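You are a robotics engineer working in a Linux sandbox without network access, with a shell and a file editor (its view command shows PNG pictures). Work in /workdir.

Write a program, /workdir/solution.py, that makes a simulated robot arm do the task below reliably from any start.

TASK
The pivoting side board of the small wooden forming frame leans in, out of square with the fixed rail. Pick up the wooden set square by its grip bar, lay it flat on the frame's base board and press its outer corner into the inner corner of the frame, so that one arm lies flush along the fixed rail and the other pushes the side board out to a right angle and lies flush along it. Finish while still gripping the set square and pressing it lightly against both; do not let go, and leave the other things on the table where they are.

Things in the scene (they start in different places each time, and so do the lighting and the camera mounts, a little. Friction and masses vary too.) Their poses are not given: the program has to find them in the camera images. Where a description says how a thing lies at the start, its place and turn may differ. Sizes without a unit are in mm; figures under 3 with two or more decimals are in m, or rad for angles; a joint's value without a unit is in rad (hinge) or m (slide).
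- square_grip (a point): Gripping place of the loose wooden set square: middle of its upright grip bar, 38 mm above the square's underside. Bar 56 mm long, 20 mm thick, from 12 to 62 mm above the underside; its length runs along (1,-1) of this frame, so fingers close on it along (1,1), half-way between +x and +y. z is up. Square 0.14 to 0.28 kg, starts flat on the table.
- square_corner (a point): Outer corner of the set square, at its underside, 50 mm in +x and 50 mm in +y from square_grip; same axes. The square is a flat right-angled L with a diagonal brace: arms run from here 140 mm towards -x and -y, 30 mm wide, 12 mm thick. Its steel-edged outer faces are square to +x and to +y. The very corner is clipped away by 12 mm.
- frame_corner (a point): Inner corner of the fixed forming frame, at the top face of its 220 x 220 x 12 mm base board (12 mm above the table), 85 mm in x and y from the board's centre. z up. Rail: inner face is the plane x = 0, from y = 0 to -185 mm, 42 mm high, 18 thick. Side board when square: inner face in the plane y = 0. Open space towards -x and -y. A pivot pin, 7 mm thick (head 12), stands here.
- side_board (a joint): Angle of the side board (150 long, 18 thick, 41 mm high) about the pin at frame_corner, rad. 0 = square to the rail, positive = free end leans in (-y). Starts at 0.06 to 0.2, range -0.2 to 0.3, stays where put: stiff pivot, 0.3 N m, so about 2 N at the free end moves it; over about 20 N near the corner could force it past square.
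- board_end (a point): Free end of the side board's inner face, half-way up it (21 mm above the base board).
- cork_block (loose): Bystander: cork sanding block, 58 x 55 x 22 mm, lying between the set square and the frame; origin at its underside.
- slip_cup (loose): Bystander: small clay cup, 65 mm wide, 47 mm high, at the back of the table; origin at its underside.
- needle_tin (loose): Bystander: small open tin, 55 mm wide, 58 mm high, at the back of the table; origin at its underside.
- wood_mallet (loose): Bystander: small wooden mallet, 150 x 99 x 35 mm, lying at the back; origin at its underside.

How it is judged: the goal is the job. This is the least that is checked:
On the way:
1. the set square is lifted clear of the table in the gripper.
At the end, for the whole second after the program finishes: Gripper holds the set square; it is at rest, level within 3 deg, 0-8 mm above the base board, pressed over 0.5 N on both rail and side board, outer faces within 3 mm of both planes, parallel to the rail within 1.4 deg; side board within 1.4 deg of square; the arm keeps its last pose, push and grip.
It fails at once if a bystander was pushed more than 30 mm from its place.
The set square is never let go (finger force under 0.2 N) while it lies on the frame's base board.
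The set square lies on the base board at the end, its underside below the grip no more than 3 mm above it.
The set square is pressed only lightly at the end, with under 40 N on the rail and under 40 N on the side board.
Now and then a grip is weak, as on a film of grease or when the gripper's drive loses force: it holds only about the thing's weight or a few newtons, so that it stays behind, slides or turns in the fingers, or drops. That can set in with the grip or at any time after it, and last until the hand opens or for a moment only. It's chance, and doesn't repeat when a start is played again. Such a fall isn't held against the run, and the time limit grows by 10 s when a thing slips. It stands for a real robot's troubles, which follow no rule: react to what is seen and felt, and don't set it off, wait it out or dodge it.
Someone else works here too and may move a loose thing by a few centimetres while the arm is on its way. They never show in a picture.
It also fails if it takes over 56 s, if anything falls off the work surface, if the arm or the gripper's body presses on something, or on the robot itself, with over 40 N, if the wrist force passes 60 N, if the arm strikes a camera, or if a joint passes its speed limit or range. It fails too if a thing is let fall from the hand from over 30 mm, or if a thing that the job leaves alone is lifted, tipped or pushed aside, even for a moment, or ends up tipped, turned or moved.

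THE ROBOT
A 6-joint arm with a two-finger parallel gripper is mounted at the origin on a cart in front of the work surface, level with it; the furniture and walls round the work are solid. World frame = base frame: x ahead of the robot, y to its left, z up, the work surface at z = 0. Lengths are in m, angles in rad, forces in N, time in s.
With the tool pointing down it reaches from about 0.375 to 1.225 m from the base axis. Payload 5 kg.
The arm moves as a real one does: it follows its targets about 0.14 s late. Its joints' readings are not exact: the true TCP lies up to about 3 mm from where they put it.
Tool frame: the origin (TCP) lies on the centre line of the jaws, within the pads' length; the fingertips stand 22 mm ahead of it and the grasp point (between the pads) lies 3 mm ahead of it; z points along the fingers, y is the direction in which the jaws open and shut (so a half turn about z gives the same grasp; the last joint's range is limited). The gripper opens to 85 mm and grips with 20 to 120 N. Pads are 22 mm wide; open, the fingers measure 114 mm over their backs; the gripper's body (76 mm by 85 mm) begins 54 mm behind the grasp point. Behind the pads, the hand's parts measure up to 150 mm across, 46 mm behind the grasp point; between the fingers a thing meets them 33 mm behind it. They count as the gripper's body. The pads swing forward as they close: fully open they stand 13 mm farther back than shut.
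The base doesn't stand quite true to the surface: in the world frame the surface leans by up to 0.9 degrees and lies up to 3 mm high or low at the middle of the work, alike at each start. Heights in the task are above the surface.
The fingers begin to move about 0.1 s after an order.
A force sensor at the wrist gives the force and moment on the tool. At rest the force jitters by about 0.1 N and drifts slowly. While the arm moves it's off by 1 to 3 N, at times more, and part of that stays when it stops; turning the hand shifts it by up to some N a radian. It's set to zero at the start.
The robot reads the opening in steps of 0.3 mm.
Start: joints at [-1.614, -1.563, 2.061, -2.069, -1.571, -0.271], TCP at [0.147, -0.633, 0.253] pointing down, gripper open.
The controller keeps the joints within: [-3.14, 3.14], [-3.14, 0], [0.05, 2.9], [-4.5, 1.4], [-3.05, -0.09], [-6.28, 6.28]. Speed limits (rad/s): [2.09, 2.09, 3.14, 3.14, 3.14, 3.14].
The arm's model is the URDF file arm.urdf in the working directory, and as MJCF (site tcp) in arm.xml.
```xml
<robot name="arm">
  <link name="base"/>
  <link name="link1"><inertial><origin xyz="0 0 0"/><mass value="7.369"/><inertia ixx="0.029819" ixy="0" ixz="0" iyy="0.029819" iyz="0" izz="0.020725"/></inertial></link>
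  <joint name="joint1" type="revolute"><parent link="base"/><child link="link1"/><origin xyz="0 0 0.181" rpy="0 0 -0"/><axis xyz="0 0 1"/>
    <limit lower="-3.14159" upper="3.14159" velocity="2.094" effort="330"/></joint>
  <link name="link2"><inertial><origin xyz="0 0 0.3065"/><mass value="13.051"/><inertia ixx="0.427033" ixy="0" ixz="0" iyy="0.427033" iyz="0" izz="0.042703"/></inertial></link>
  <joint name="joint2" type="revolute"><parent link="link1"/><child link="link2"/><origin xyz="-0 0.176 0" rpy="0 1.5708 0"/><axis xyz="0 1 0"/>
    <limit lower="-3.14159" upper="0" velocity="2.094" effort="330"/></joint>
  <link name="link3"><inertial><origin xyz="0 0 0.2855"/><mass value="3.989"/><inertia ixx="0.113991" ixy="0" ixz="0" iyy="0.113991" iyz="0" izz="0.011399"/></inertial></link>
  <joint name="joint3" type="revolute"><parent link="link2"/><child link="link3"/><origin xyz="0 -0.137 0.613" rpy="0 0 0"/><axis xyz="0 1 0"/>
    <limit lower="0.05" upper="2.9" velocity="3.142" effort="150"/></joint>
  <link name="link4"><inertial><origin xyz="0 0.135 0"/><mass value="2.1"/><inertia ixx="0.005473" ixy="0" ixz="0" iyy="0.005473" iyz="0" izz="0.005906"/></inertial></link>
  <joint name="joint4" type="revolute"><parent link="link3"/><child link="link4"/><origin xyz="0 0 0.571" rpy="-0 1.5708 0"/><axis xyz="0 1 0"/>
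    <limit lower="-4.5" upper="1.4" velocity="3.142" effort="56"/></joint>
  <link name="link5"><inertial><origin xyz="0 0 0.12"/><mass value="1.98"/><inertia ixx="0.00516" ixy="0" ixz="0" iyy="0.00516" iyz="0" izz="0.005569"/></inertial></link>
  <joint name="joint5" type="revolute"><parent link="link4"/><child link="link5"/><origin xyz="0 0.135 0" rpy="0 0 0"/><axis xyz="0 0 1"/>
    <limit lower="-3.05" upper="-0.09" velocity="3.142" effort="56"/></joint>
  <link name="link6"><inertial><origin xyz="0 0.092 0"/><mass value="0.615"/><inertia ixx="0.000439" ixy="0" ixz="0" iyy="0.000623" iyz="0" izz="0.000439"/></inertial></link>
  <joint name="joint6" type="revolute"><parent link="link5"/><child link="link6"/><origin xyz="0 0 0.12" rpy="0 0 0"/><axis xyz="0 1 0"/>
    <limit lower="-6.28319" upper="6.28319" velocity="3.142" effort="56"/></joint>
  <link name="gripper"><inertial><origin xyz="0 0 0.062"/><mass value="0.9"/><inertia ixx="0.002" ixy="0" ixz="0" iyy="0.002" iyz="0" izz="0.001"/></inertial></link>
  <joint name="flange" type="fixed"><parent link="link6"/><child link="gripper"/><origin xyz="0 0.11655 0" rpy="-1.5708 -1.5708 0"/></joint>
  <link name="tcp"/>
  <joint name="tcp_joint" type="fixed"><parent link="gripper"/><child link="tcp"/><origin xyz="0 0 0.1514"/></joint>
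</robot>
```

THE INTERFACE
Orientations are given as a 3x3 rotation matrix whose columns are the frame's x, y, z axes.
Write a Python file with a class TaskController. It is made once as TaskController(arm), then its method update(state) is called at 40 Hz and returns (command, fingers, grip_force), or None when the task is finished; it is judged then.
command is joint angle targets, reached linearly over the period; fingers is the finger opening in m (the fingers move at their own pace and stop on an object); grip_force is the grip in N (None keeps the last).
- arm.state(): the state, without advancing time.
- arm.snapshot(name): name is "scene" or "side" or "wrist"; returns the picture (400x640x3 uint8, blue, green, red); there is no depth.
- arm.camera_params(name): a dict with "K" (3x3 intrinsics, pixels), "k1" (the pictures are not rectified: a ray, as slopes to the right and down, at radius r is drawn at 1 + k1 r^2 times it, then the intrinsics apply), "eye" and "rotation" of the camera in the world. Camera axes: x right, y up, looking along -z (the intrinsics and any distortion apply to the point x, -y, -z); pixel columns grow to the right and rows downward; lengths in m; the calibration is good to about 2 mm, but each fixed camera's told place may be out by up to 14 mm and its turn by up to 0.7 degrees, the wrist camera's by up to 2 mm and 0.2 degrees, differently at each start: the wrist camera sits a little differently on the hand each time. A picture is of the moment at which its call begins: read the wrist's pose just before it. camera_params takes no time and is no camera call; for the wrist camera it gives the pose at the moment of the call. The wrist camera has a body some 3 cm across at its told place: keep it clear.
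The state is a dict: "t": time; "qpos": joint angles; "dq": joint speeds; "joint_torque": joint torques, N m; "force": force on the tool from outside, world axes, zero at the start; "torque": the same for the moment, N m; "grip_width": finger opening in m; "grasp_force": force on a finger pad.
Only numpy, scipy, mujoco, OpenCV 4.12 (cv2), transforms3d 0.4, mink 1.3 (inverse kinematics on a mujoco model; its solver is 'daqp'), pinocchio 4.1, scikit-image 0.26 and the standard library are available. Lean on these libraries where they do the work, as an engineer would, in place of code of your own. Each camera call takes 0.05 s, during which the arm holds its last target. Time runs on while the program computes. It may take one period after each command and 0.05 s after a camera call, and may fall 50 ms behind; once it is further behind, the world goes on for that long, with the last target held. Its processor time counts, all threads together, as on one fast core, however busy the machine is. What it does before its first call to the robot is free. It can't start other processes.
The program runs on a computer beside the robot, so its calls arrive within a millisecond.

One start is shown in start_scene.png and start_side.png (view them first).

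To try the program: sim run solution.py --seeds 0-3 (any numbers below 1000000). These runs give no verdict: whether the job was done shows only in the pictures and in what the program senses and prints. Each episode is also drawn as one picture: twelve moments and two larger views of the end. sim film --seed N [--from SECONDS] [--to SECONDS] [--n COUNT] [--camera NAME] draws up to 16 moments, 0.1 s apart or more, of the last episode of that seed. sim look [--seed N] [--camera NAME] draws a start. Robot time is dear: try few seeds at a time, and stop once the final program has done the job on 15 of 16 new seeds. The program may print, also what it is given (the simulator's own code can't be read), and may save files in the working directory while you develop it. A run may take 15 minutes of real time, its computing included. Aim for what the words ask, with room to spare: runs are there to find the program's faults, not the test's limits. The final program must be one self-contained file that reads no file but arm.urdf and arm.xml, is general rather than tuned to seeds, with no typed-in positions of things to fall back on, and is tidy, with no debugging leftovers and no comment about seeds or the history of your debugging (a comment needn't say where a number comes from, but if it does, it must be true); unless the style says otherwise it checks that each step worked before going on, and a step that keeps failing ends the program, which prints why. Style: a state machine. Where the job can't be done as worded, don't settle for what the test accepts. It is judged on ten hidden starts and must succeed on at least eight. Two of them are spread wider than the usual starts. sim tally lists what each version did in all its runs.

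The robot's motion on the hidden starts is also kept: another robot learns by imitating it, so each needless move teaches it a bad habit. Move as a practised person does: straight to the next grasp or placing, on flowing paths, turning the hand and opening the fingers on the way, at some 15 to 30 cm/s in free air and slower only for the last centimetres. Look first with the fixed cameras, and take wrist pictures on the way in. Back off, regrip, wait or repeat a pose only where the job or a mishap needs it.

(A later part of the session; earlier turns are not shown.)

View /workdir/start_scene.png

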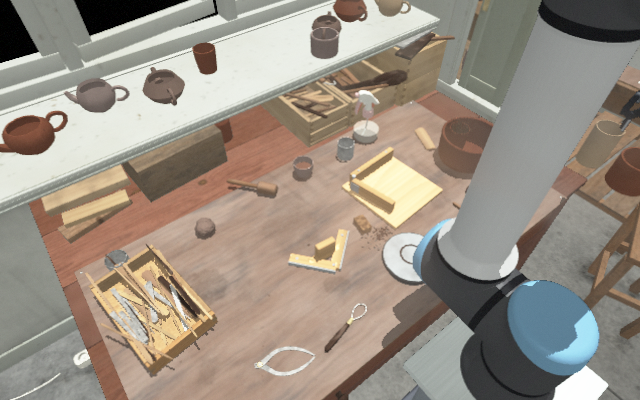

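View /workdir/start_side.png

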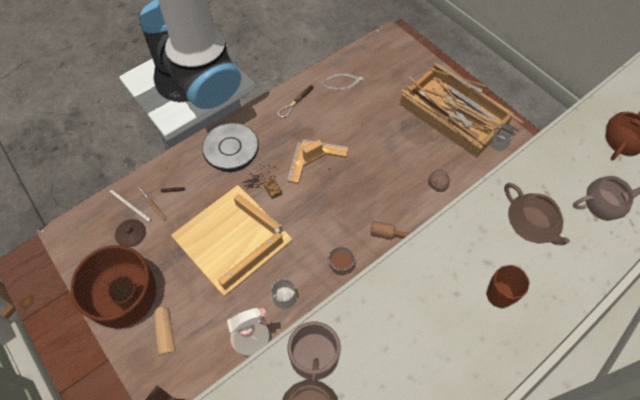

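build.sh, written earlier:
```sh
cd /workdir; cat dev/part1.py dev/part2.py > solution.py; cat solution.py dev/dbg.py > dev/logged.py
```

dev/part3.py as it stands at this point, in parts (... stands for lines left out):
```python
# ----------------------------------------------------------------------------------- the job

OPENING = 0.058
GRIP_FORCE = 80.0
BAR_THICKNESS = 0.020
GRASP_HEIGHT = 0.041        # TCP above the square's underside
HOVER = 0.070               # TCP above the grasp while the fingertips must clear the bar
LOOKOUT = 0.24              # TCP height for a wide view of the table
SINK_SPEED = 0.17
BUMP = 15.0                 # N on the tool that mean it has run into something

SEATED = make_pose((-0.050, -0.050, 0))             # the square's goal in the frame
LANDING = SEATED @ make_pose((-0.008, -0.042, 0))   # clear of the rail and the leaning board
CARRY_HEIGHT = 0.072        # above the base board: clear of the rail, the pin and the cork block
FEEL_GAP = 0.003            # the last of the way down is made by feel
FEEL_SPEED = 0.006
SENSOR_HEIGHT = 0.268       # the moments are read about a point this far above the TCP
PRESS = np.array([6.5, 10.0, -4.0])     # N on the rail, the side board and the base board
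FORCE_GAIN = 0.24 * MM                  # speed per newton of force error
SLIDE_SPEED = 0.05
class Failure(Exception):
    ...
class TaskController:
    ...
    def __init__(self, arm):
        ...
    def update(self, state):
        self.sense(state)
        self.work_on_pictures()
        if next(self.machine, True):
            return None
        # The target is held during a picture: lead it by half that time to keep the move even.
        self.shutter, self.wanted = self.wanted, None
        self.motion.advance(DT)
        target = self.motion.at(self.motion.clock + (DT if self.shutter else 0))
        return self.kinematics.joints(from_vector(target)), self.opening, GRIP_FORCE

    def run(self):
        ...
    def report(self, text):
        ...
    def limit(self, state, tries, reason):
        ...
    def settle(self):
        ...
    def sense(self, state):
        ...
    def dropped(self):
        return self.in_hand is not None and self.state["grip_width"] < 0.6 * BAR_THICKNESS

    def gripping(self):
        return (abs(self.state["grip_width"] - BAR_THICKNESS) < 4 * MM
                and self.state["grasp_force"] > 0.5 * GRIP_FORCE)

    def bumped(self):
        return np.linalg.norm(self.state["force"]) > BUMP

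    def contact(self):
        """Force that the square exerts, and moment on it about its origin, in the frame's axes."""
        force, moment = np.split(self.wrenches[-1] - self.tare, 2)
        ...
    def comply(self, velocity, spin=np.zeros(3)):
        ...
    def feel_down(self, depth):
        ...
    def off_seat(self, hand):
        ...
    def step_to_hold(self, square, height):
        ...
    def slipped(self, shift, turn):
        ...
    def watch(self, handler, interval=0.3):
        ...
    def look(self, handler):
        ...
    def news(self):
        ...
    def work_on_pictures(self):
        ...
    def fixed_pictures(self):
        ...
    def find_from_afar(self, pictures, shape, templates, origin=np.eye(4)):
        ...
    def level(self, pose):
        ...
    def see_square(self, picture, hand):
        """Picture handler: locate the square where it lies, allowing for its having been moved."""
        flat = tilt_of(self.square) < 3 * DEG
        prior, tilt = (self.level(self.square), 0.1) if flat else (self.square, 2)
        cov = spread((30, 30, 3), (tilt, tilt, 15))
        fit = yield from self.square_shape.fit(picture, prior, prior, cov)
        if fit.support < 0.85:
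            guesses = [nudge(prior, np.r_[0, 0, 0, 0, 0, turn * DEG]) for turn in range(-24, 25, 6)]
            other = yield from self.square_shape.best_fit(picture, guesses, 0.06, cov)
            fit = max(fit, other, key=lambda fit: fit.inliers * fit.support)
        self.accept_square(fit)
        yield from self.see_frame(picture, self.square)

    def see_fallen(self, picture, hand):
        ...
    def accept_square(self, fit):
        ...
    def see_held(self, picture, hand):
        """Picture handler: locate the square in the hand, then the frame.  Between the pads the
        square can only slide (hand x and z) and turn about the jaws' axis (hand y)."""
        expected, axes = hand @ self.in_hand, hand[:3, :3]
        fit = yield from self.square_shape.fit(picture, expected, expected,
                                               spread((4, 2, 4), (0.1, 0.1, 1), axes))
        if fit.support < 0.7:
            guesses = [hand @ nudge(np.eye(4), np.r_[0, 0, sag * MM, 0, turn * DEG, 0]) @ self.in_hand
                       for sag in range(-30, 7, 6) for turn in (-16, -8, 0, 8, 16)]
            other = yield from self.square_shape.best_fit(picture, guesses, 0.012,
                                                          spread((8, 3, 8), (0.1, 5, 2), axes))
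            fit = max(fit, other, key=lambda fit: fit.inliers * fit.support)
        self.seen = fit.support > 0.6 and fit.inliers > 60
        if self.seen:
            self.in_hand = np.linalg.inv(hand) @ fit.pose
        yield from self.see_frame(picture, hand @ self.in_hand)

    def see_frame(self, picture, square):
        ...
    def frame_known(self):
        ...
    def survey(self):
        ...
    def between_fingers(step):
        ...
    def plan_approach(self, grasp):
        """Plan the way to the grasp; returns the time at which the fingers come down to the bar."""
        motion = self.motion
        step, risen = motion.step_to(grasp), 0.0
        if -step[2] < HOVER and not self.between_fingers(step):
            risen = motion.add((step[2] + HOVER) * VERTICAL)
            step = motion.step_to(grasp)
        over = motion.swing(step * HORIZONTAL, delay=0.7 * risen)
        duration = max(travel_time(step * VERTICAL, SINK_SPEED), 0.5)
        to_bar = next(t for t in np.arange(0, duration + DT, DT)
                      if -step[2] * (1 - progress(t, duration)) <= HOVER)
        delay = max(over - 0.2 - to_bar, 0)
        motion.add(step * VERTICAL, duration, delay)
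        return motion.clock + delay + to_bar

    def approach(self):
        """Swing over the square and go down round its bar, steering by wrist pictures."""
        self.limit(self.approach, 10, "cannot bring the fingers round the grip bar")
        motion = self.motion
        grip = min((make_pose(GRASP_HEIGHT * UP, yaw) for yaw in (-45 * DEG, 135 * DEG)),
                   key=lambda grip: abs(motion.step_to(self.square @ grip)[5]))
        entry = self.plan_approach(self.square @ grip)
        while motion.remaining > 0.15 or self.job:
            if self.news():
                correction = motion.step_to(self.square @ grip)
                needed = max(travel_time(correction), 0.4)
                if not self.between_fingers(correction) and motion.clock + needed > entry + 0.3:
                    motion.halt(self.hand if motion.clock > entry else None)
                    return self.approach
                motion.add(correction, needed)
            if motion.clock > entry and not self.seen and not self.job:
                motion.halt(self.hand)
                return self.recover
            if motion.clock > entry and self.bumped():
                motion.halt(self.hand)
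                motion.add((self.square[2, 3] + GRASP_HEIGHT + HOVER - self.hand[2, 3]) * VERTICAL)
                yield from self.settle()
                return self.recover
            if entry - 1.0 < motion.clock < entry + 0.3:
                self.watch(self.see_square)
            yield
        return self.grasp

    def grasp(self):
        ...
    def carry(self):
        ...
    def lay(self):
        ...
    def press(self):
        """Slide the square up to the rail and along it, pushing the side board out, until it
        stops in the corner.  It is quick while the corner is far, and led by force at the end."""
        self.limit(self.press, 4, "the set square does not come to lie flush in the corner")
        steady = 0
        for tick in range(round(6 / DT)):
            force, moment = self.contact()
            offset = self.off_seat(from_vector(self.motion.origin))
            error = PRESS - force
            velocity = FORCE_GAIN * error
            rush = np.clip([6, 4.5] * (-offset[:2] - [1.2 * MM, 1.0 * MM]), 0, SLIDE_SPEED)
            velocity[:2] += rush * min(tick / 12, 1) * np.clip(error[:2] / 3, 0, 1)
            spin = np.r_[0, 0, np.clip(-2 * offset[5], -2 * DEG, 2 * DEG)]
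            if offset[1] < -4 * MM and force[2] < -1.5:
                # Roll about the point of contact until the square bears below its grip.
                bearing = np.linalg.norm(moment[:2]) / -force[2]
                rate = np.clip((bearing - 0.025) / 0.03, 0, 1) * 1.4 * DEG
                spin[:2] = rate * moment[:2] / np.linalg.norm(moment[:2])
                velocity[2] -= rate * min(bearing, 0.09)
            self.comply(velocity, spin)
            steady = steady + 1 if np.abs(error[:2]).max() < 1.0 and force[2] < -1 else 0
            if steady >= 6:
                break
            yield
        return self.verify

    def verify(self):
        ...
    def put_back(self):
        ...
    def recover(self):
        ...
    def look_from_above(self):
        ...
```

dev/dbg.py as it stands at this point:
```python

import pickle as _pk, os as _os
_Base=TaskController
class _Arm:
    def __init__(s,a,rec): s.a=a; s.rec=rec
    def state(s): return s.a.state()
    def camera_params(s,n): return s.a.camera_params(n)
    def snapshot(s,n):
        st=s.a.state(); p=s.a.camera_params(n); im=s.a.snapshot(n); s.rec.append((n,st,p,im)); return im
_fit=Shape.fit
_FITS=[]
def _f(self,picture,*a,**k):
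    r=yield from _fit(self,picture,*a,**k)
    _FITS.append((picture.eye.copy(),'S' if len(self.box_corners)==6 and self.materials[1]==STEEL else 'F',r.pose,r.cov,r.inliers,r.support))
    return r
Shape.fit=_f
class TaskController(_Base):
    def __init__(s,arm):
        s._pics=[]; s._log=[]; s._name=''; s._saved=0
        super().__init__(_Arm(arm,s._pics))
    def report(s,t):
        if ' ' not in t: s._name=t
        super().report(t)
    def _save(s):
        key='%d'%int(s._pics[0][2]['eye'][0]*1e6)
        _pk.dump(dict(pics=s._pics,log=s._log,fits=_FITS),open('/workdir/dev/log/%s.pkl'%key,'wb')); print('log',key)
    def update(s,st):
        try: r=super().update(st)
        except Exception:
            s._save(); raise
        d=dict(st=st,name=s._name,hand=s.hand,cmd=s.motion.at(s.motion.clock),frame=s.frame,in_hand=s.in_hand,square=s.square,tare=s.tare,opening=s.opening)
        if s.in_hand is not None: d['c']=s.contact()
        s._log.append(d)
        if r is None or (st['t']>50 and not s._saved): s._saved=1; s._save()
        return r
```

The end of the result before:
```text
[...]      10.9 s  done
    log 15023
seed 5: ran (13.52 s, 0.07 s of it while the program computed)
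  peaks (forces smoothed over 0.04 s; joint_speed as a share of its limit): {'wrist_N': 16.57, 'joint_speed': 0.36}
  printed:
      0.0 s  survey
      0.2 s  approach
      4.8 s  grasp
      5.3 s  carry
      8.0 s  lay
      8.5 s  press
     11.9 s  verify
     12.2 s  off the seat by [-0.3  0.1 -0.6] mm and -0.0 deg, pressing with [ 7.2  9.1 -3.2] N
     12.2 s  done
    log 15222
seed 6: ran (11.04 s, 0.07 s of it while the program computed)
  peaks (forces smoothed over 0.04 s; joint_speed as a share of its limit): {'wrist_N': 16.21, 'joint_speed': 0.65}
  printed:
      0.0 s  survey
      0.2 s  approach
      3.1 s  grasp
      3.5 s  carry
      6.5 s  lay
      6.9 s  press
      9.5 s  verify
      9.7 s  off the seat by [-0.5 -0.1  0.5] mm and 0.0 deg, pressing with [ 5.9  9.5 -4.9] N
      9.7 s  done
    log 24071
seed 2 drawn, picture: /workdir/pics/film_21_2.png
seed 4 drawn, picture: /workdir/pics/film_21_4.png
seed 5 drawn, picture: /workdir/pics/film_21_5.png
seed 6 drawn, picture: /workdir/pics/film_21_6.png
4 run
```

```bash
cd /workdir; python3 dev/show.py 15222 log 0 8 6; python3 dev/show.py 15222 log 8 13 3; python3 dev/show.py -2730 fits;python3 dev/show.py -2730 log 2 4.6 3
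```

View /workdir/pics/film_21_5.png

```text
0.00 surve w85.4 g0.0  [ 146.8 -633.2  253.3   -0.     0.   -76.9] v0.00 [0. 0. 0.]
0.32 appro w79.7 g0.0  [ 146.9 -633.2  253.3   -0.     0.   -76.9] v0.00 [-0.2 -0.3  0.2]
0.47 appro w59.2 g0.0  [ 150.3 -631.9  253.3   -0.     0.   -77. ] v0.05 [-1.4 -0.3 -0.2]
0.62 appro w57.9 g0.0  [ 166.  -625.6  253.3   -0.     0.   -77.2] v0.16 [-1.6 -0.9 -0.3]
0.77 appro w57.9 g0.0  [ 197.1 -611.6  253.3    0.     0.   -77.5] v0.27 [-0.5 -0.4 -0.9]
0.92 appro w57.9 g0.0  [ 236.2 -591.1  253.4    0.     0.   -77.9] v0.30 [-0.5  0.8 -0.4]
1.07 appro w57.9 g0.0  [ 275.3 -567.   253.4    0.     0.   -78.3] v0.31 [-2.5  0.3  0.9]
1.22 appro w57.9 g0.0  [ 312.5 -540.1  253.4    0.     0.   -78.8] v0.30 [-2.1  0.7  1.2]
1.37 appro w57.9 g0.0  [ 347.3 -510.9  253.4    0.     0.   -79.2] v0.30 [ 1.  -0.6 -0.8]
1.52 appro w57.9 g0.0  [ 379.6 -479.6  253.4    0.1    0.   -79.7] v0.30 [ 0.6 -1.6 -0.1]
1.67 appro w57.9 g0.0  [ 409.2 -446.4  253.4    0.1    0.   -80.1] v0.30 [ 1.5  1.  -1. ]
1.82 appro w57.9 g0.0  [ 436.1 -411.4  253.4    0.1    0.   -80.6] v0.29 [ 0.3 -1.3  0.2]
1.97 appro w57.9 g0.0  [ 460.2 -375.   253.4    0.1    0.   -81. ] v0.29 [-0.1 -1.   1.2]
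2.12 appro w57.9 g0.0  [ 481.3 -337.3  253.4    0.1    0.   -81.5] v0.29 [ 1.1 -0.5  0.2]
2.27 appro w57.9 g0.0  [ 499.4 -298.6  253.4    0.1    0.   -81.9] v0.28 [-0.4 -0.8  0.2]
2.42 appro w57.9 g0.0  [ 514.6 -259.   253.4    0.1    0.   -82.4] v0.28 [-1.1 -2.8 -0.2]
2.57 appro w57.9 g0.0  [ 526.7 -218.8  253.4    0.1    0.   -82.8] v0.28 [ 2.3 -1.8  0.4]
2.72 appro w57.9 g0.0  [ 535.8 -178.3  253.4    0.1    0.   -83.3] v0.28 [0.7 0.7 0.5]
2.87 appro w57.9 g0.0  [ 541.9 -137.7  253.4    0.2    0.   -83.8] v0.27 [-1.1  0.3 -1.3]
3.02 appro w57.9 g0.0  [544.9 -97.1 253.4   0.2   0.  -84.2] v0.27 [ 1.4 -0.7  0.6]
3.17 appro w57.9 g0.0  [545.1 -56.8 253.4   0.2   0.  -84.7] v0.27 [ 0.9 -1.5  0.9]
3.32 appro w57.9 g0.0  [540.8  -3.1 252.7   0.2   0.  -85.3] v0.82 [-0.9 -1.2  3.1]
3.52 appro w57.9 g0.0  [534.5  34.8 247.5   0.2   0.  -85.7] v0.27 [0.5 0.3 0.5]
3.67 appro w57.9 g0.0  [525.7  74.8 232.1   0.2  -0.1 -86.3] v0.31 [ 0.1  0.7 -1.1]
3.87 appro w57.9 g0.0  [509.8 126.1 200.3   0.1  -0.3 -87. ] v0.30 [ 2.3 -0.7 -1.4]
4.02 appro w57.9 g0.0  [494.5 161.3 174.9   0.2  -0.4 -87.7] v0.30 [ 2.   0.8 -0.5]
4.22 appro w57.9 g0.0  [471.8 201.9 141.1   0.6  -0.5 -88.8] v0.25 [ 0.8 -0.   1. ]
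4.37 appro w57.9 g0.0  [459.8 221.  116.1   0.6  -0.6 -89.2] v0.21 [1.9 0.4 0.8]
4.57 appro w57.9 g0.0  [453.1 229.4  81.6   0.7  -0.5 -89.2] v0.06 [ 0.3  0.9 -1.4]
4.72 appro w57.9 g0.0  [452.2 230.   59.9   0.7  -0.4 -89.2] v0.13 [-0.1  0.6 -0. ]
4.87 grasp w57.9 g0.0  [451.8 229.7  45.2   0.6  -0.4 -89.3] v0.07 [-0.9  0.5 -0.6]
5.02 grasp w44.8 g0.0  [451.6 229.5  39.7   0.6  -0.4 -89.3] v0.02 [ 0.2  0.4 -0.5]
5.17 grasp w22.1 g0.0  [451.6 229.4  38.7   0.6  -0.5 -89.3] v0.00 [0.4 0.1 0.2]
5.37 carry w19.1 g77.9  [451.9 229.5  38.9   0.6  -0.5 -89.3] v0.00 [-1.8 -0.2  8.5]
5.52 carry w19.1 g78.0  [451.4 229.4  41.4   0.6  -0.4 -89.3] v0.04 [-0.1 -0.1 -2.7]
5.72 carry w19.1 g78.0  [451.6 229.2  63.7   0.6  -0.4 -89.3] v0.15 [ 0.2  1.4 -2.5]
5.87 carry w19.1 g78.0  [452.9 224.7  91.    0.6  -0.4 -88.8] v0.19 [-0.6 -0.2  0.1]
6.07 carry w19.1 g78.0  [459.4 198.3 115.1   0.6  -0.5 -86.3] v0.18 [ 0.1  1.4 -0.1]
6.22 carry w19.1 g78.0  [467.4 163.5 118.8   0.7  -0.4 -82.9] v0.27 [-1.3  0.4 -1.3]
6.42 carry w19.1 g78.0  [480.3 108.9 119.2   0.7  -0.4 -77.6] v0.09 [ 1.9 -3.3 -2.5]
6.57 carry w19.1 g78.0  [489.5  69.3 119.2   0.7  -0.4 -73.8] v0.28 [ 1.1 -1.2 -2.2]
6.72 carry w19.1 g78.0  [502.5  13.7 119.2   0.7  -0.4 -68.4] v0.87 [-1.1 -0.2  0.8]
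6.92 carry w19.1 g78.0  [511.8 -26.1 119.3   0.7  -0.3 -64.5] v0.28 [-0.1 -0.  -2.6]
7.07 carry w19.1 g78.0  [521.5 -67.2 119.4   0.7  -0.3 -60.5] v0.28 [-0.5 -0.9 -1.4]
7.27 carry w19.1 g78.0  [ 533.5 -118.6  118.9    0.7   -0.3  -55.5] v0.24 [ 1.1 -2.  -0.6]
7.42 carry w19.1 g78.0  [ 540.5 -145.8  113.7    0.7   -0.2  -52.9] v0.16 [-0.4 -2.1 -0. ]
7.62 carry w19.1 g78.0  [ 545.1 -159.    93.5    0.7   -0.1  -51.6] v0.13 [ 0.2 -2.  -1.5]
7.77 carry w19.1 g78.0  [ 545.8 -159.9   73.4    0.7   -0.   -51.5] v0.13 [ 0.8  0.3 -2. ]
7.92 carry w19.1 g78.0  [ 546.4 -159.8   58.9    0.7    0.   -51.5] v0.07 [ 1.2 -0.4 -2.5]
8.07 lay w19.1 g78.0  [ -8.3  -41.89   4.01   0.02   0.03  -0.  ] [ 0.27 -0.11 -1.76] [-0.5  0.2  1.8] [ 0.05  0.14 -0.  ]
8.14 lay w19.1 g78.0  [ -8.21 -41.91   2.95   0.02   0.03  -0.  ] [ 0.19 -0.09 -1.15] [ 0.3  0.2 -0.2] [ 0.07 -0.07  0.01]
8.22 lay w19.1 g78.0  [ -8.16 -41.93   2.3    0.01   0.02  -0.  ] [ 0.14 -0.07 -0.95] [ 0.6  0.4 -0.1] [ 0.12 -0.16 -0.  ]
8.29 lay w19.1 g78.0  [ -8.14 -41.93   1.79   0.01   0.02  -0.  ] [ 0.12 -0.06 -0.89] [ 0.4  0.1 -0.4] [ 0.02 -0.1  -0.  ]
8.37 lay w19.1 g78.0  [ -8.13 -41.93   1.32   0.01   0.02  -0.  ] [ 0.11 -0.06 -0.87] [ 0.2  0.3 -0.5] [ 0.07 -0.07 -0.  ]
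8.44 lay w19.1 g78.0  [ -8.12 -41.93   0.86   0.01   0.01  -0.  ] [ 0.11 -0.06 -0.87] [ 0.3  0.2 -0.3] [ 0.07 -0.08 -0.  ]
8.52 press w19.1 g79.0  [ -8.01 -41.99   0.51   0.     0.     0.  ] [0.04 0.25 0.01] [ 2.3 -0.4 -7.5] [ 0.13 -0.51  0.03]
8.59 press w19.1 g78.6  [ -7.82 -41.98   0.51   0.    -0.04   0.  ] [ 0.74  1.27 -0.02] [ 1.   0.2 -5. ] [ 0.08 -0.32  0.  ]
8.67 press w19.1 g78.3  [ -7.63 -41.57   0.53   0.02  -0.08  -0.  ] [ 2.04  2.74 -0.16] [ 0.3  0.8 -2.6] [ 0.1  -0.08 -0.03]
8.74 press w19.1 g78.3  [ -6.95 -40.42   0.46   0.05  -0.15  -0.01] [ 3.08  4.41 -0.23] [ 0.3  1.1 -2.7] [ 0.15 -0.02 -0.02]
8.82 press w19.1 g78.4  [ -5.78 -38.49   0.38   0.1   -0.21  -0.01] [ 3.41  6.29 -0.2 ] [ 1.1  1.3 -3.6] [ 0.05 -0.28 -0.03]
8.89 press w19.1 g78.4  [ -4.41 -35.72   0.32   0.15  -0.26  -0.01] [ 2.96  7.52 -0.22] [ 0.5  1.3 -3.5] [-0.05 -0.19 -0.04]
8.97 press w19.1 g78.4  [ -3.22 -32.28   0.25   0.17  -0.31  -0.01] [ 2.31  8.13 -0.28] [ 0.4  1.3 -3.4] [-0.1  -0.21 -0.05]
9.04 press w19.1 g78.6  [ -2.3  -28.6    0.2    0.16  -0.39  -0.01] [ 1.71  8.42 -0.34] [ 0.9  1.6 -5.3] [-0.2  -0.18  0.01]
9.12 press w19.1 g78.7  [ -1.64 -24.91   0.17   0.11  -0.48  -0.  ] [ 1.3   8.59 -0.29] [ 1.3  4.  -6.8] [-0.06 -0.08  0.24]
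9.19 press w19.1 g78.8  [ -1.22 -21.1    0.15   0.09  -0.55  -0.  ] [ 1.05  8.63 -0.23] [ 0.9  4.9 -7. ] [0.17 0.2  0.26]
9.27 press w19.1 g78.8  [ -1.   -17.24   0.15   0.09  -0.58  -0.  ] [ 0.92  8.25 -0.19] [ 0.9  4.6 -6.8] [0.15 0.21 0.28]
9.34 press w19.1 g78.8  [ -0.88 -13.44   0.14   0.11  -0.58  -0.  ] [ 0.81  6.92 -0.25] [ 0.2  3.3 -6.1] [-0.19  0.42  0.28]
9.42 press w19.1 g78.8  [ -0.81 -10.14   0.12   0.13  -0.54  -0.  ] [ 0.64  5.37 -0.24] [ 1.3  3.7 -5.4] [-0.12  0.07  0.27]
9.49 press w19.1 g78.7  [-0.71 -7.56  0.1   0.14 -0.5   0.  ] [ 0.46  4.01 -0.21] [ 1.   4.5 -5.4] [0.12 0.12 0.26]
9.57 press w19.1 g78.7  [-0.63 -5.65  0.09  0.14 -0.47 -0.  ] [ 0.33  2.95 -0.19] [ 1.7  4.6 -5.6] [0.09 0.02 0.17]
9.64 press w19.1 g78.7  [-0.58 -4.29  0.08  0.14 -0.46 -0.  ] [ 0.25  2.18 -0.15] [ 2.1  4.8 -5.9] [ 0.13 -0.    0.1 ]
9.72 press w19.1 g78.7  [-0.55 -3.32  0.07  0.14 -0.45 -0.  ] [ 0.23  1.61 -0.11] [ 2.1  4.4 -5.4] [-0.01  0.11  0.08]
9.79 press w19.7 g23.2  [-0.57 -2.55  0.    0.15 -0.44 -0.  ] [ 0.28  1.13 -0.06] [ 1.3  3.8 -2.8] [0.14 0.09 0.09]
9.87 press w19.9 g18.6  [-0.57 -2.05 -0.04  0.16 -0.43 -0.01] [ 0.31  0.84 -0.04] [ 2.7  3.7 -3.4] [ 0.   -0.03  0.09]
9.94 press w19.9 g18.4  [-0.53 -1.72 -0.06  0.16 -0.42 -0.01] [ 0.31  0.65 -0.03] [ 3.1  4.2 -3.3] [ 0.07 -0.05  0.05]
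10.02 press w19.9 g18.4  [-0.5  -1.49 -0.09  0.15 -0.42 -0.01] [ 0.31  0.52 -0.01] [ 4.   4.6 -3.8] [ 0.1  -0.07  0.04]
10.09 press w19.9 g18.4  [-0.5  -1.32 -0.13  0.15 -0.41 -0.01] [0.34 0.45 0.03] [ 4.5  4.7 -3.8] [ 0.09 -0.11  0.03]
10.17 press w19.9 g18.3  [-0.51 -1.19 -0.17  0.15 -0.4  -0.01] [0.37 0.4  0.06] [ 4.9  4.9 -3.6] [ 0.12 -0.12  0.04]
10.24 press w19.9 g18.3  [-0.5  -1.08 -0.2   0.15 -0.4  -0.01] [0.39 0.38 0.08] [ 5.2  5.  -3.5] [ 0.13 -0.15  0.03]
10.32 press w19.9 g18.3  [-0.49 -0.98 -0.22  0.16 -0.4  -0.01] [0.4  0.37 0.09] [ 5.4  5.  -3.5] [ 0.14 -0.14  0.04]
10.39 press w19.9 g18.3  [-0.49 -0.88 -0.24  0.16 -0.39 -0.01] [0.41 0.36 0.11] [ 5.4  5.1 -3.6] [ 0.16 -0.13  0.05]
10.47 press w19.9 g18.3  [-0.48 -0.78 -0.26  0.16 -0.39 -0.01] [0.42 0.36 0.12] [ 5.5  4.9 -3.5] [ 0.09 -0.13  0.04]
10.54 press w19.9 g18.3  [-0.47 -0.69 -0.27  0.16 -0.39 -0.01] [0.42 0.36 0.12] [ 5.7  4.8 -3.5] [ 0.08 -0.15  0.04]
10.62 press w19.9 g18.3  [-0.46 -0.6  -0.29  0.16 -0.39 -0.01] [0.43 0.35 0.13] [ 5.7  4.8 -3.3] [ 0.09 -0.13  0.04]
10.69 press w19.9 g18.3  [-0.46 -0.5  -0.3   0.16 -0.39 -0.01] [0.43 0.35 0.13] [ 5.8  4.9 -3.4] [ 0.1  -0.19  0.03]
10.77 press w19.9 g18.3  [-0.45 -0.41 -0.32  0.16 -0.39 -0.01] [0.44 0.35 0.14] [ 5.7  4.9 -3.5] [ 0.1  -0.13  0.04]
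10.84 press w19.9 g18.3  [-0.44 -0.32 -0.33  0.16 -0.39 -0.01] [0.44 0.34 0.14] [ 5.9  5.  -3.6] [ 0.14 -0.17  0.05]
10.92 press w19.9 g18.3  [-0.44 -0.22 -0.35  0.16 -0.39 -0.01] [0.44 0.34 0.15] [ 6.   5.  -3.7] [ 0.14 -0.2   0.04]
10.99 press w19.9 g18.3  [-0.43 -0.13 -0.36  0.16 -0.39 -0.01] [0.44 0.34 0.15] [ 5.9  5.1 -3.6] [ 0.19 -0.16  0.05]
11.07 press w19.9 g18.3  [-0.42 -0.04 -0.37  0.16 -0.39 -0.01] [0.45 0.34 0.16] [ 6.   5.  -3.5] [ 0.12 -0.18  0.04]
11.14 press w19.9 g18.3  [-0.42  0.04 -0.38  0.16 -0.38 -0.01] [0.45 0.34 0.16] [ 6.1  5.2 -3.6] [ 0.11 -0.16  0.04]
11.22 press w19.9 g18.3  [-0.42  0.08 -0.38  0.15 -0.38 -0.01] [0.45 0.37 0.15] [ 6.5  6.8 -3.4] [ 0.25 -0.21  0.05]
11.29 press w19.9 g18.3  [-0.41  0.1  -0.38  0.14 -0.38 -0.02] [0.45 0.39 0.14] [ 6.9  7.7 -3.6] [ 0.28 -0.25  0.05]
11.37 press w19.9 g18.3  [-0.41  0.11 -0.38  0.14 -0.38 -0.02] [0.44 0.4  0.13] [ 7.1  8.4 -3.5] [ 0.33 -0.23  0.03]
11.44 press w19.9 g18.4  [-0.41  0.13 -0.39  0.13 -0.38 -0.02] [0.43 0.41 0.13] [ 7.1  8.6 -3.5] [ 0.31 -0.22  0.05]
11.52 press w19.9 g18.3  [-0.43  0.15 -0.4   0.13 -0.38 -0.02] [0.43 0.41 0.13] [ 7.2  8.8 -3.4] [ 0.31 -0.25  0.05]
11.59 press w19.9 g18.3  [-0.44  0.17 -0.41  0.13 -0.38 -0.02] [0.43 0.41 0.13] [ 7.1  8.9 -3.4] [ 0.32 -0.21  0.05]
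11.67 press w19.9 g18.3  [-0.45  0.19 -0.42  0.13 -0.38 -0.02] [0.43 0.41 0.13] [ 7.1  8.9 -3.4] [ 0.29 -0.2   0.05]
11.74 press w19.9 g18.3  [-0.47  0.21 -0.43  0.13 -0.38 -0.02] [0.43 0.4  0.13] [ 7.2  9.  -3.2] [ 0.32 -0.23  0.05]
11.82 press w19.9 g18.2  [-0.48  0.23 -0.44  0.13 -0.38 -0.02] [0.43 0.4  0.13] [ 7.3  9.3 -3.2] [ 0.38 -0.26  0.05]
11.89 press w19.9 g18.2  [-0.49  0.24 -0.45  0.13 -0.38 -0.02] [0.43 0.41 0.13] [ 7.4  9.2 -3.3] [ 0.36 -0.27  0.05]
11.97 verif w19.9 g18.2  [-0.52  0.27 -0.47  0.13 -0.38 -0.02] [0.44 0.39 0.14] [ 7.2  9.1 -3.3] [ 0.36 -0.24  0.05]
12.09 verif w19.9 g18.2  [-0.53  0.28 -0.48  0.13 -0.38 -0.02] [0.45 0.37 0.15] [ 7.2  9.  -3.2] [ 0.33 -0.24  0.05]
12.17 verif w19.9 g18.2  [-0.53  0.28 -0.48  0.13 -0.38 -0.02] [0.45 0.38 0.15] [ 7.2  9.1 -3.3] [ 0.33 -0.23  0.06]
scene 0.0 [ 146.8 -633.2  253.3   -0.     0.   -76.9]
      S [ 576.91 -105.91   -0.16    0.28    0.13   35.16] 227 0.85 [0.8 0.7 1.  0.5 0.4 0.4] 
      F [612.09 301.08  10.87   0.73   0.81 -12.03] 126 1.0 [0.8 0.7 1.  0.4 0.4 0.3] 
side 0.05 [ 146.8 -633.2  253.3   -0.     0.   -76.9]
      S [ 611.85 -120.06   -0.3     0.03   -0.63   35.52] 257 0.87 [0.5 0.4 1.  0.5 0.4 0.2] 
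      F [636.15 293.38  11.65   0.14  -0.69 -11.33] 133 1.0 [0.7 0.7 1.  0.4 0.3 0.3] 
wrist 2.1 [ 497.  -374.7  253.2    0.1   -0.2  -36.3]
      S [ 593.84 -123.69   -4.16    0.43    0.06   35.23] 229 0.97 [0.2 0.7 0.8 0.1 0.1 0.2] [ -71.05  258.86 -258.01    0.15    0.37   71.56]
      F [625.02 290.64  10.9    0.44   0.06 -11.87] 42 1.0 [1.3 4.5 3.  0.5 0.4 0.5] 
wrist 2.5 [ 549.3 -284.1  224.     0.3   -0.   -26. ]
      S [ 592.01 -124.18   -4.82    0.45    0.06   35.06] 253 0.99 [0.2 0.5 0.8 0.1 0.1 0.2] [ -31.45  161.42 -229.59    0.13    0.17   61.08]
      F [623.31 290.11  10.46   0.41   0.01 -11.98] 54 1.0 [0.9 2.2 1.8 0.5 0.3 0.3] 
wrist 2.9 [ 582.2 -185.5  155.9    0.4    0.1  -15.8]
      S [ 599.12 -123.01   -3.27    0.41    0.     35.01] 93 0.41 [0.5 0.7 1.4 0.1 0.1 0.2] [  -0.27   63.64 -159.63    0.     -0.07   50.83]
      S [ 607.4  -134.51   -3.43    0.41   -0.     34.83] 239 0.98 [0.1 0.2 0.5 0.1 0.1 0.1] [  10.83   54.84 -159.7     0.01   -0.08   50.64]
      S [ 607.4  -134.51   -3.43    0.41   -0.     34.83] 238 0.98 [0.1 0.2 0.5 0.1 0.1 0.1] [  10.83   54.83 -159.69    0.01   -0.08   50.64]
      S [ 586.31 -131.47   -6.46    0.39    0.1    47.72] 37 0.15 [0.4 0.6 1.4 0.1 0.1 0.3] [ -10.28   51.99 -162.78   -0.03    0.01   63.53]
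      F [621.61 289.49  10.7    0.37  -0.03 -12.05] 42 1.0 [0.9 2.  2.  0.5 0.3 0.3] 
wrist 3.3 [ 592.8 -137.   113.2    0.5    0.1  -11. ]
      S [ 606.99 -135.89   -2.4     0.37   -0.05   34.73] 270 1.0 [0.1 0.1 0.3 0.1 0.1 0.1] [  14.11    2.93 -115.59   -0.06   -0.17   45.77]
      F [621.32 289.13  10.72   0.35  -0.04 -12.08] 38 1.0 [1.  2.  2.1 0.5 0.3 0.3] 
wrist 3.7 [ 607.3 -135.8   85.6    0.4   -0.1  -10.2]
      S [ 606.51 -135.95   -3.33    0.35   -0.05   34.77] 222 0.99 [0.1 0.1 0.3 0.1 0.1 0.1] [ -0.69  -0.87 -88.95  -0.02   0.    45.  ]
      F [620.97 288.65  10.61   0.34  -0.05 -12.08] 31 1.0 [1.2 2.2 2.2 0.5 0.3 0.3] 
wrist 4.47 [ 606.7 -136.3   37.9    0.3   -0.1  -10.2]
      S [ 606.75 -135.94   -2.66    0.35   -0.09   34.74] 163 0.98 [0.1 0.1 0.3 0.1 0.1 0.1] [ -0.01   0.13 -40.57   0.02  -0.02  44.98]
      F [620.98 288.9   11.27   0.28  -0.09 -12.1 ] 16 1.0 [1.4 2.4 2.  0.5 0.3 0.3] 
wrist 4.85 [ 606.1 -136.    46.1    0.4    0.   -10.2]
      S [ 606.15 -135.69    5.61    0.41   -0.03   34.73] 164 0.98 [0.1 0.1 0.3 0.1 0.1 0.1] [  0.04   0.08 -40.5    0.03  -0.04  44.97]
      F [620.94 288.99  11.46   0.26  -0.1  -12.11] 19 1.0 [1.3 2.4 2.  0.5 0.3 0.3] 
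wrist 5.22 [ 604.3 -121.8  108.8    0.3   -0.1  -12.2]
      S [ 604.4  -121.45   68.29    0.37   -0.12   32.7 ] 164 0.98 [0.1 0.1 0.3 0.1 0.1 0.1] [  0.03   0.13 -40.47   0.04  -0.06  44.94]
      F [620.82 290.16  10.55   0.33  -0.01 -12.06] 38 1.0 [0.9 1.7 2.  0.4 0.3 0.2] 
wrist 5.6 [588.8 -35.  122.4   0.4   0.  -23.8]
      S [588.86 -34.62  81.84   0.39  -0.08  21.18] 160 0.95 [0.1 0.1 0.3 0.1 0.1 0.1] [  0.01   0.1  -40.6    0.06  -0.08  44.96]
      F [620.41 289.91  10.12   0.29   0.03 -12.08] 52 1.0 [0.6 0.9 1.8 0.4 0.3 0.2] 
wrist 5.97 [570.2  68.6 122.3   0.4   0.1 -37.7]
      S [570.18  68.94  81.81   0.35  -0.04   7.26] 161 0.95 [0.1 0.1 0.3 0.1 0.1 0.1] [ -0.     0.06 -40.52   0.07  -0.11  44.97]
      F [620.41 290.27  10.37   0.27   0.05 -12.12] 44 1.0 [0.2 1.4 1.2 0.3 0.2 0.1] 
wrist 6.35 [552.3 169.1 121.8   0.3   0.2 -51.3]
      S [552.15 169.45  81.07   0.3   -0.    -6.23] 147 0.88 [0.1 0.1 0.3 0.1 0.1 0.1] [ -0.07   0.02 -40.76   0.1   -0.13  45.07]
      F [620.01 287.77  12.02   0.3    0.03 -12.13] 77 1.0 [0.2 0.2 0.6 0.3 0.2 0.1] 
wrist 10.97 [559.9 248.6  52.    0.9   0.2 -57.2]
      S [559.54 249.06  11.35   0.83   0.05 -12.13] 98 0.58 [0.1 0.2 0.4 0.1 0.1 0.1] [  0.08  -0.26 -40.62   0.1   -0.13  45.08]
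      S [559.62 249.09  11.19   0.5   -0.17 -12.1 ] 97 0.58 [0.3 0.2 0.6 1.2 0.8 0.2] [  0.1   -0.18 -40.77   0.1   -0.52  45.11]
      S [557.48 264.8  -11.13  16.32  10.08 -11.99] 79 0.49 [0.2 1.  2.2 2.3 1.5 0.3] [-13.94   6.41 -63.34   0.07  18.33  45.17]
      S [557.38 264.25 -10.    17.52  10.91 -11.84] 78 0.55 [0.2 1.1 2.2 2.2 1.4 0.3] [-13.55   6.03 -62.21   0.02  19.79  45.32]
      F [619.63 287.88  11.21   0.35   0.04 -12.15] 74 1.0 [0.1 0.2 0.5 0.2 0.1 0.1] 
2.05 appro w57.9 g0.0  [ 489.2 -386.2  253.3    0.1   -0.1  -37.6] v0.28 [ 0.6 -1.   0.3]
2.17 appro w57.9 g0.0  [ 508.7 -356.3  252.3    0.1   -0.2  -34.3] v0.09 [ 1.9  4.1 -0.3]
2.25 appro w57.9 g0.0  [ 518.7 -339.7  250.3    0.1   -0.2  -32.5] v0.27 [-1.3 -1.3  1.1]
2.33 appro w57.9 g0.0  [ 528.7 -321.9  245.7    0.1   -0.2  -30.5] v0.28 [ 0.5  0.9 -0.2]
2.40 appro w57.9 g0.0  [ 538.  -305.1  238.2    0.1   -0.1  -28.6] v0.27 [-1.8  1.1  1.1]
2.48 appro w57.9 g0.0  [ 546.6 -289.3  227.9    0.2   -0.1  -26.7] v0.28 [-1.1 -0.6  0.4]
2.60 appro w57.9 g0.0  [ 559.5 -261.3  207.     0.4    0.1  -23.4] v0.28 [-0.4 -0.7  0.2]
2.67 appro w57.9 g0.0  [ 566.4 -243.6  194.8    0.4    0.1  -21.6] v0.31 [-1.1  0.1 -0.9]
2.75 appro w57.9 g0.0  [ 572.6 -224.3  181.9    0.4    0.1  -19.6] v0.32 [-0.1  1.3 -1.9]
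2.83 appro w57.9 g0.0  [ 577.9 -204.7  168.9    0.4    0.1  -17.7] v0.32 [-2.3 -0.1 -2. ]
2.90 appro w57.9 g0.0  [ 584.9 -172.9  146.9    0.4    0.1  -14.6] v0.94 [-1.3  2.2 -0.6]
3.02 appro w57.9 g0.0  [ 587.3 -157.1  134.4    0.4    0.1  -13.1] v0.25 [ 0.4 -0.1  0.5]
3.10 appro w57.9 g0.0  [ 589.5 -144.2  121.8    0.4    0.1  -11.8] v0.24 [ 0.6  1.7 -0.6]
3.17 appro w57.9 g0.0  [ 590.8 -135.1  109.7    0.5    0.1  -11. ] v0.17 [ 2.6  4.2 -6.2]
3.25 appro w57.9 g0.0  [ 590.3 -135.6  110.2    0.5    0.2  -11. ] v0.07 [-1.6 -0.4 -0.1]
3.38 appro w57.9 g0.0  [ 599.2 -136.8  114.5    0.4    0.   -10.7] v0.03 [ 0.3 -0.4  1.3]
3.45 appro w57.9 g0.0  [ 604.1 -135.9  112.7    0.4   -0.   -10.4] v0.07 [0.4 0.9 1.2]
3.52 appro w57.9 g0.0  [ 606.3 -135.4  107.3    0.4   -0.   -10.3] v0.09 [0.9 0.5 1.4]
3.60 appro w57.9 g0.0  [ 607.1 -135.4   99.3    0.4   -0.   -10.2] v0.12 [-0.1  0.1  1.1]
3.67 appro w57.9 g0.0  [ 607.3 -135.7   89.3    0.4   -0.   -10.2] v0.14 [-0.6 -1.5  1.1]
3.80 appro w57.9 g0.0  [ 607.1 -136.1   70.3    0.4   -0.   -10.3] v0.14 [-0.3  1.1  1.1]
3.88 appro w57.9 g0.0  [ 607.1 -136.2   60.2    0.4   -0.   -10.3] v0.13 [-0.4  0.8  0.8]
3.95 appro w57.9 g0.0  [ 606.9 -136.1   51.3    0.4   -0.   -10.3] v0.11 [ 0.7  0.5 -0.1]
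4.03 appro w57.9 g0.0  [ 606.8 -136.1   45.     0.4   -0.   -10.3] v0.08 [ 0.7 -0.2 -1.2]
4.10 grasp w57.9 g0.0  [ 606.6 -136.1   40.9    0.4   -0.   -10.3] v0.04 [ 0.2 -0.2 -0.5]
4.17 grasp w57.9 g0.0  [ 606.5 -136.1   38.9    0.4   -0.   -10.2] v0.02 [-0.9  0.2 -0.1]
4.25 grasp w48.6 g0.0  [ 606.5 -136.2   38.1    0.4   -0.   -10.2] v0.01 [ 0.   0.2 -0. ]
4.33 grasp w37.4 g0.0  [ 606.5 -136.2   37.8    0.4   -0.   -10.2] v0.00 [ 0.3  0.1 -0. ]
4.40 grasp w25.9 g0.0  [ 606.5 -136.2   37.7    0.4   -0.   -10.2] v0.00 [0.2 0.2 0.1]
4.47 carry w19.1 g78.4  [ 606.7 -136.3   37.9    0.3   -0.1  -10.2] v0.01 [ 0.2 -0.5  2.3]
4.60 carry w19.1 g78.4  [ 606.7 -136.3   37.9    0.3   -0.1  -10.2] v0.00 [ 0.3 -0.3  3.2]
```

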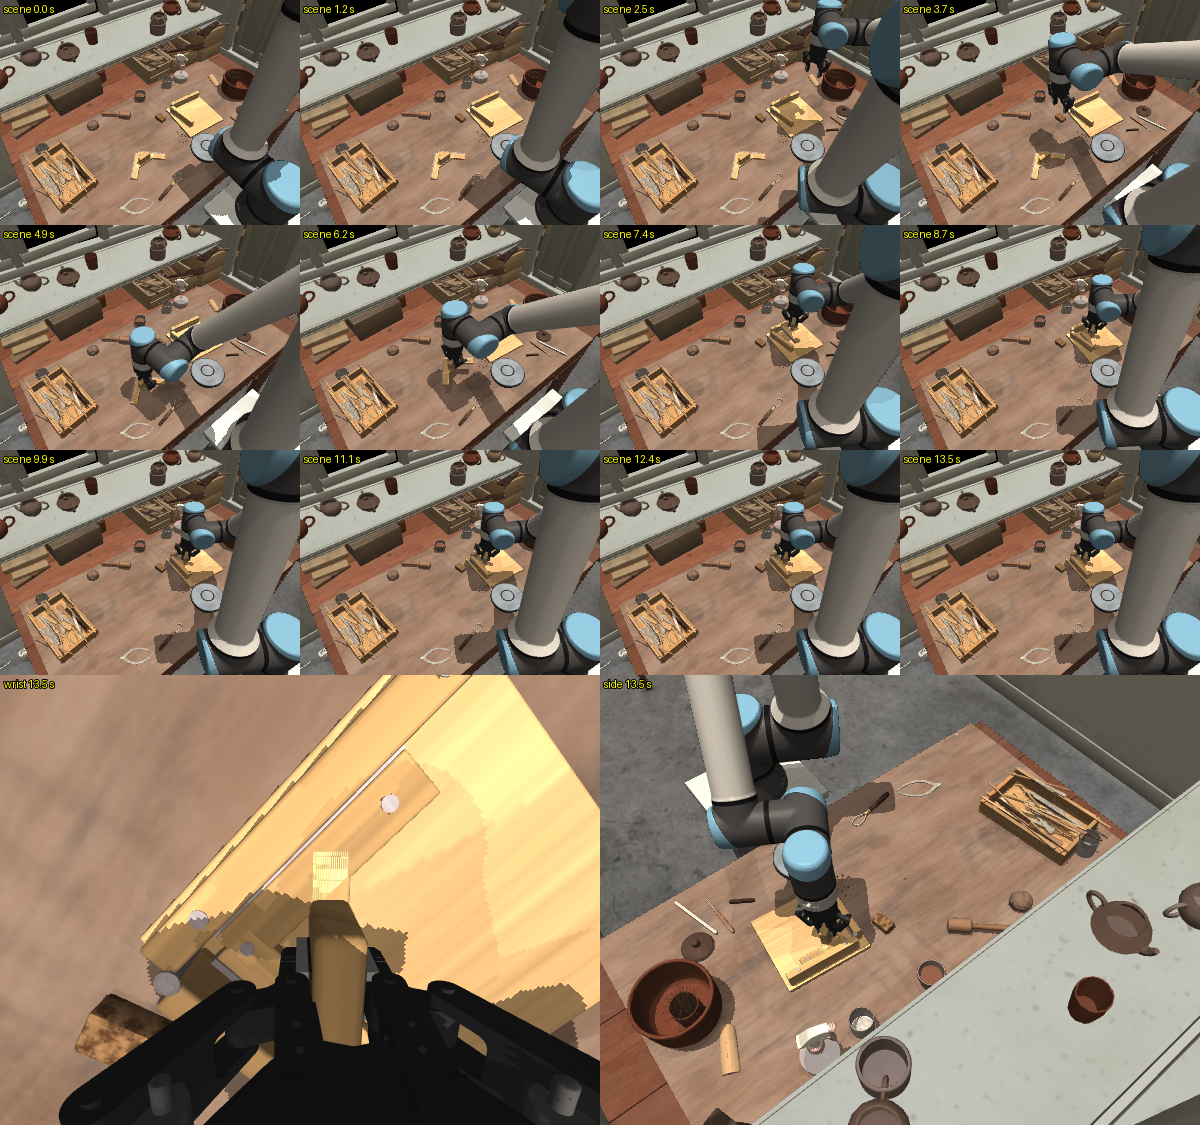

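```bash
cd /workdir; python3 - <<'E'
s=open('dev/part3.py').read()
def rep(a,b):
    global s
    assert s.count(a)==1,(a,s.count(a)); s=s.replace(a,b)
rep('''            fit = max(fit, other, key=lambda fit: fit.inliers * fit.support)
        self.seen = fit.support > 0.6 and fit.inliers > 60''','''            if other.support > 0.7 and other.inliers > fit.inliers:
                fit = other
        self.seen = fit.support > 0.5 and fit.inliers > 60     # the rail may hide some edges''')
rep("HOVER = 0.070               # TCP above the grasp while the fingertips must clear the bar",
"HOVER = 0.070               # above the grasp: where the way in turns straight down\nCLEAR = 0.050               # above the grasp: the fingertips just clear the bar")
rep('''        if -step[2] < HOVER and not self.between_fingers(step):
            risen = motion.add((step[2] + HOVER) * VERTICAL)''','''        if -step[2] < CLEAR and not self.between_fingers(step):
            risen = motion.add((step[2] + HOVER) * VERTICAL)''')
rep("motion.halt(self.hand if motion.clock > entry else None)","low = motion.at(motion.clock)[2] < motion.goal[2] + CLEAR\n                    motion.halt(self.hand if low else None)")
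rep("[1.2 * MM, 1.0 * MM]","[0.9 * MM, 0.4 * MM]")
rep("np.abs(error[:2]).max() < 1.0","np.abs(error[:2]).max() < 1.5")
rep("steady >= 6","steady >= 5")
rep("self.opening, GRIP_FORCE\n","self.opening, self.grip_force()\n")
rep('''    def bumped(self):''','''    def grip_force(self):
        """Squeeze as hard as the gripper can while the hold on the square feels weak."""
        weak = self.in_hand is not None and self.state["grasp_force"] < 0.8 * GRIP_FORCE
        return FULL_GRIP_FORCE if weak else GRIP_FORCE

    def bumped(self):''')
rep("GRIP_FORCE = 80.0\n","GRIP_FORCE = 80.0\nFULL_GRIP_FORCE = 120.0\n")
open('dev/part3.py','w').write(s)
s=open('dev/dbg.py').read()
s=s.replace("print('log',key)","g=[d['st']['grasp_force'] for d in s._log if d['name'] in('carry','lay','press','verify')]; c=[d['c'][0] for d in s._log if d['name']=='press' and 'c' in d]; print('log',key,'min grip',round(min(g or [0]),1),'max press',np.abs(c or [[0]*3]).max(0).round(1))")
open('dev/dbg.py','w').write(s)
E
sh dev/build.sh; cat > dev/r.sh <<'E'
sim run "$@" | grep -v -e "drawn, pict" -e "printed:" | awk '/^seed/{printf "\n%s\n",$0;next} /peaks/{sub(/.*limit\): /,"");print "  "$0;next} {gsub(/ +/," ");printf "%s |",$0}'; echo
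E
sh dev/r.sh dev/logged.py --seeds 7-14
```

```text

seed 7: ran (11.87 s, 0.07 s of it while the program computed)
  {'wrist_N': 11.78, 'joint_speed': 0.69}
 0.0 s survey | 0.1 s approach | 4.2 s grasp | 4.7 s carry | 7.0 s lay | 7.6 s press | 10.2 s verify | 10.5 s off the seat by [-0.4 -0.1 -0.2] mm and -0.1 deg, pressing with [ 6.5 9.5 -4. ] N | 10.5 s done | log -11559 min grip 78.0 max press [6.6 9. 9.9] |
seed 8: ran (10.29 s, 0.24 s of it while the program computed)
  {'wrist_N': 25.97, 'joint_speed': 0.82}; upsets: ['square was moved 16 mm at 2.5 s']
 0.0 s survey | 0.2 s approach | 2.8 s approach | 3.5 s grasp | 3.9 s carry | 6.4 s lay | 6.9 s press | 8.8 s verify | 8.9 s off the seat by [-0.9 0.1 0.8] mm and -0.0 deg, pressing with [ 6.2 9.5 -2.5] N | 8.9 s done | log -5792 min grip 78.0 max press [17.6 11.6 22.6] |
seed 9: ran (16.07 s, 0.07 s of it while the program computed)
  {'wrist_N': 11.1, 'joint_speed': 0.71}; upsets: ['square was moved 22 mm at 3.8 s']
 0.0 s survey | 0.2 s approach | 4.2 s approach | 4.9 s grasp | 5.3 s carry | 5.7 s the set square has slipped in the fingers | 5.7 s put_back | 6.8 s recover | 7.5 s approach | 8.0 s grasp | 8.4 s carry | 11.2 s lay | 11.7 s press | 14.6 s verify | 14.8 s off the seat by [-0. -0.1 0.6] mm and 0.1 deg, pressing with [ 6.6 9.1 -3.8] N | 14.8 s done | log -3853 min grip 8.0 max press [ 6.8 8.9 11.6] |
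seed 10: ran (10.55 s)
  {'wrist_N': 20.41, 'joint_speed': 0.28}
 0.0 s survey | 0.1 s approach | 2.9 s grasp | 3.4 s carry | 6.0 s lay | 6.7 s press | 9.2 s verify | 9.2 s off the seat by [-0.5 -0.6 0.7] mm and 0.0 deg, pressing with [ 5.4 9.2 -4.6] N | 9.2 s done | log -8766 min grip 77.7 max press [ 9.4 9.6 19.9] |
seed 11: ran (10.26 s, 0.06 s of it while the program computed)
  {'wrist_N': 18.34, 'joint_speed': 0.31}
 0.0 s survey | 0.2 s approach | 3.1 s grasp | 3.5 s carry | 6.4 s lay | 6.8 s press | 8.9 s verify | 9.0 s off the seat by [-0.7 -0.4 0.5] mm and 0.2 deg, pressing with [ 4.6 9.9 -4.1] N | 9.0 s done | log -9678 min grip 77.9 max press [ 5.2 16.3 13.3] |
seed 12: ran (13.07 s)
  {'wrist_N': 12.64, 'joint_speed': 0.63}
 0.0 s survey | 0.1 s approach | 5.2 s grasp | 5.6 s carry | 8.4 s lay | 8.8 s press | 11.6 s verify | 11.8 s off the seat by [-0.8 -0.4 0.2] mm and 0.0 deg, pressing with [ 6.4 9.4 -4. ] N | 11.8 s done | log 19310 min grip 77.9 max press [ 7.3 8.9 10.5] |
seed 13: ran (13.5 s, 0.05 s of it while the program computed)
  {'wrist_N': 11.63, 'joint_speed': 0.5}; upsets: ['square was moved 32 mm at 4.0 s']
 0.0 s survey | 0.2 s approach | 5.1 s grasp | 5.5 s carry | 8.3 s lay | 8.9 s press | 12.0 s verify | 12.2 s off the seat by [-0.3 0.2 -0.8] mm and -0.0 deg, pressing with [ 6.8 9.6 -3.9] N | 12.2 s done | log 5125 min grip 77.9 max press [6.7 9.1 7. ] |
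seed 14: ran (13.11 s, 0.06 s of it while the program computed)
  {'wrist_N': 11.55, 'joint_speed': 0.41}
 0.0 s survey | 0.2 s approach | 5.2 s grasp | 5.7 s carry | 8.6 s lay | 9.1 s press | 11.6 s verify | 11.8 s off the seat by [-0.4 -0. 0.2] mm and 0.1 deg, pressing with [ 7. 9. -3.3] N | 11.8 s done | log 7811 min grip 78.0 max press [7.5 8.6 8.6] |8 run |
```

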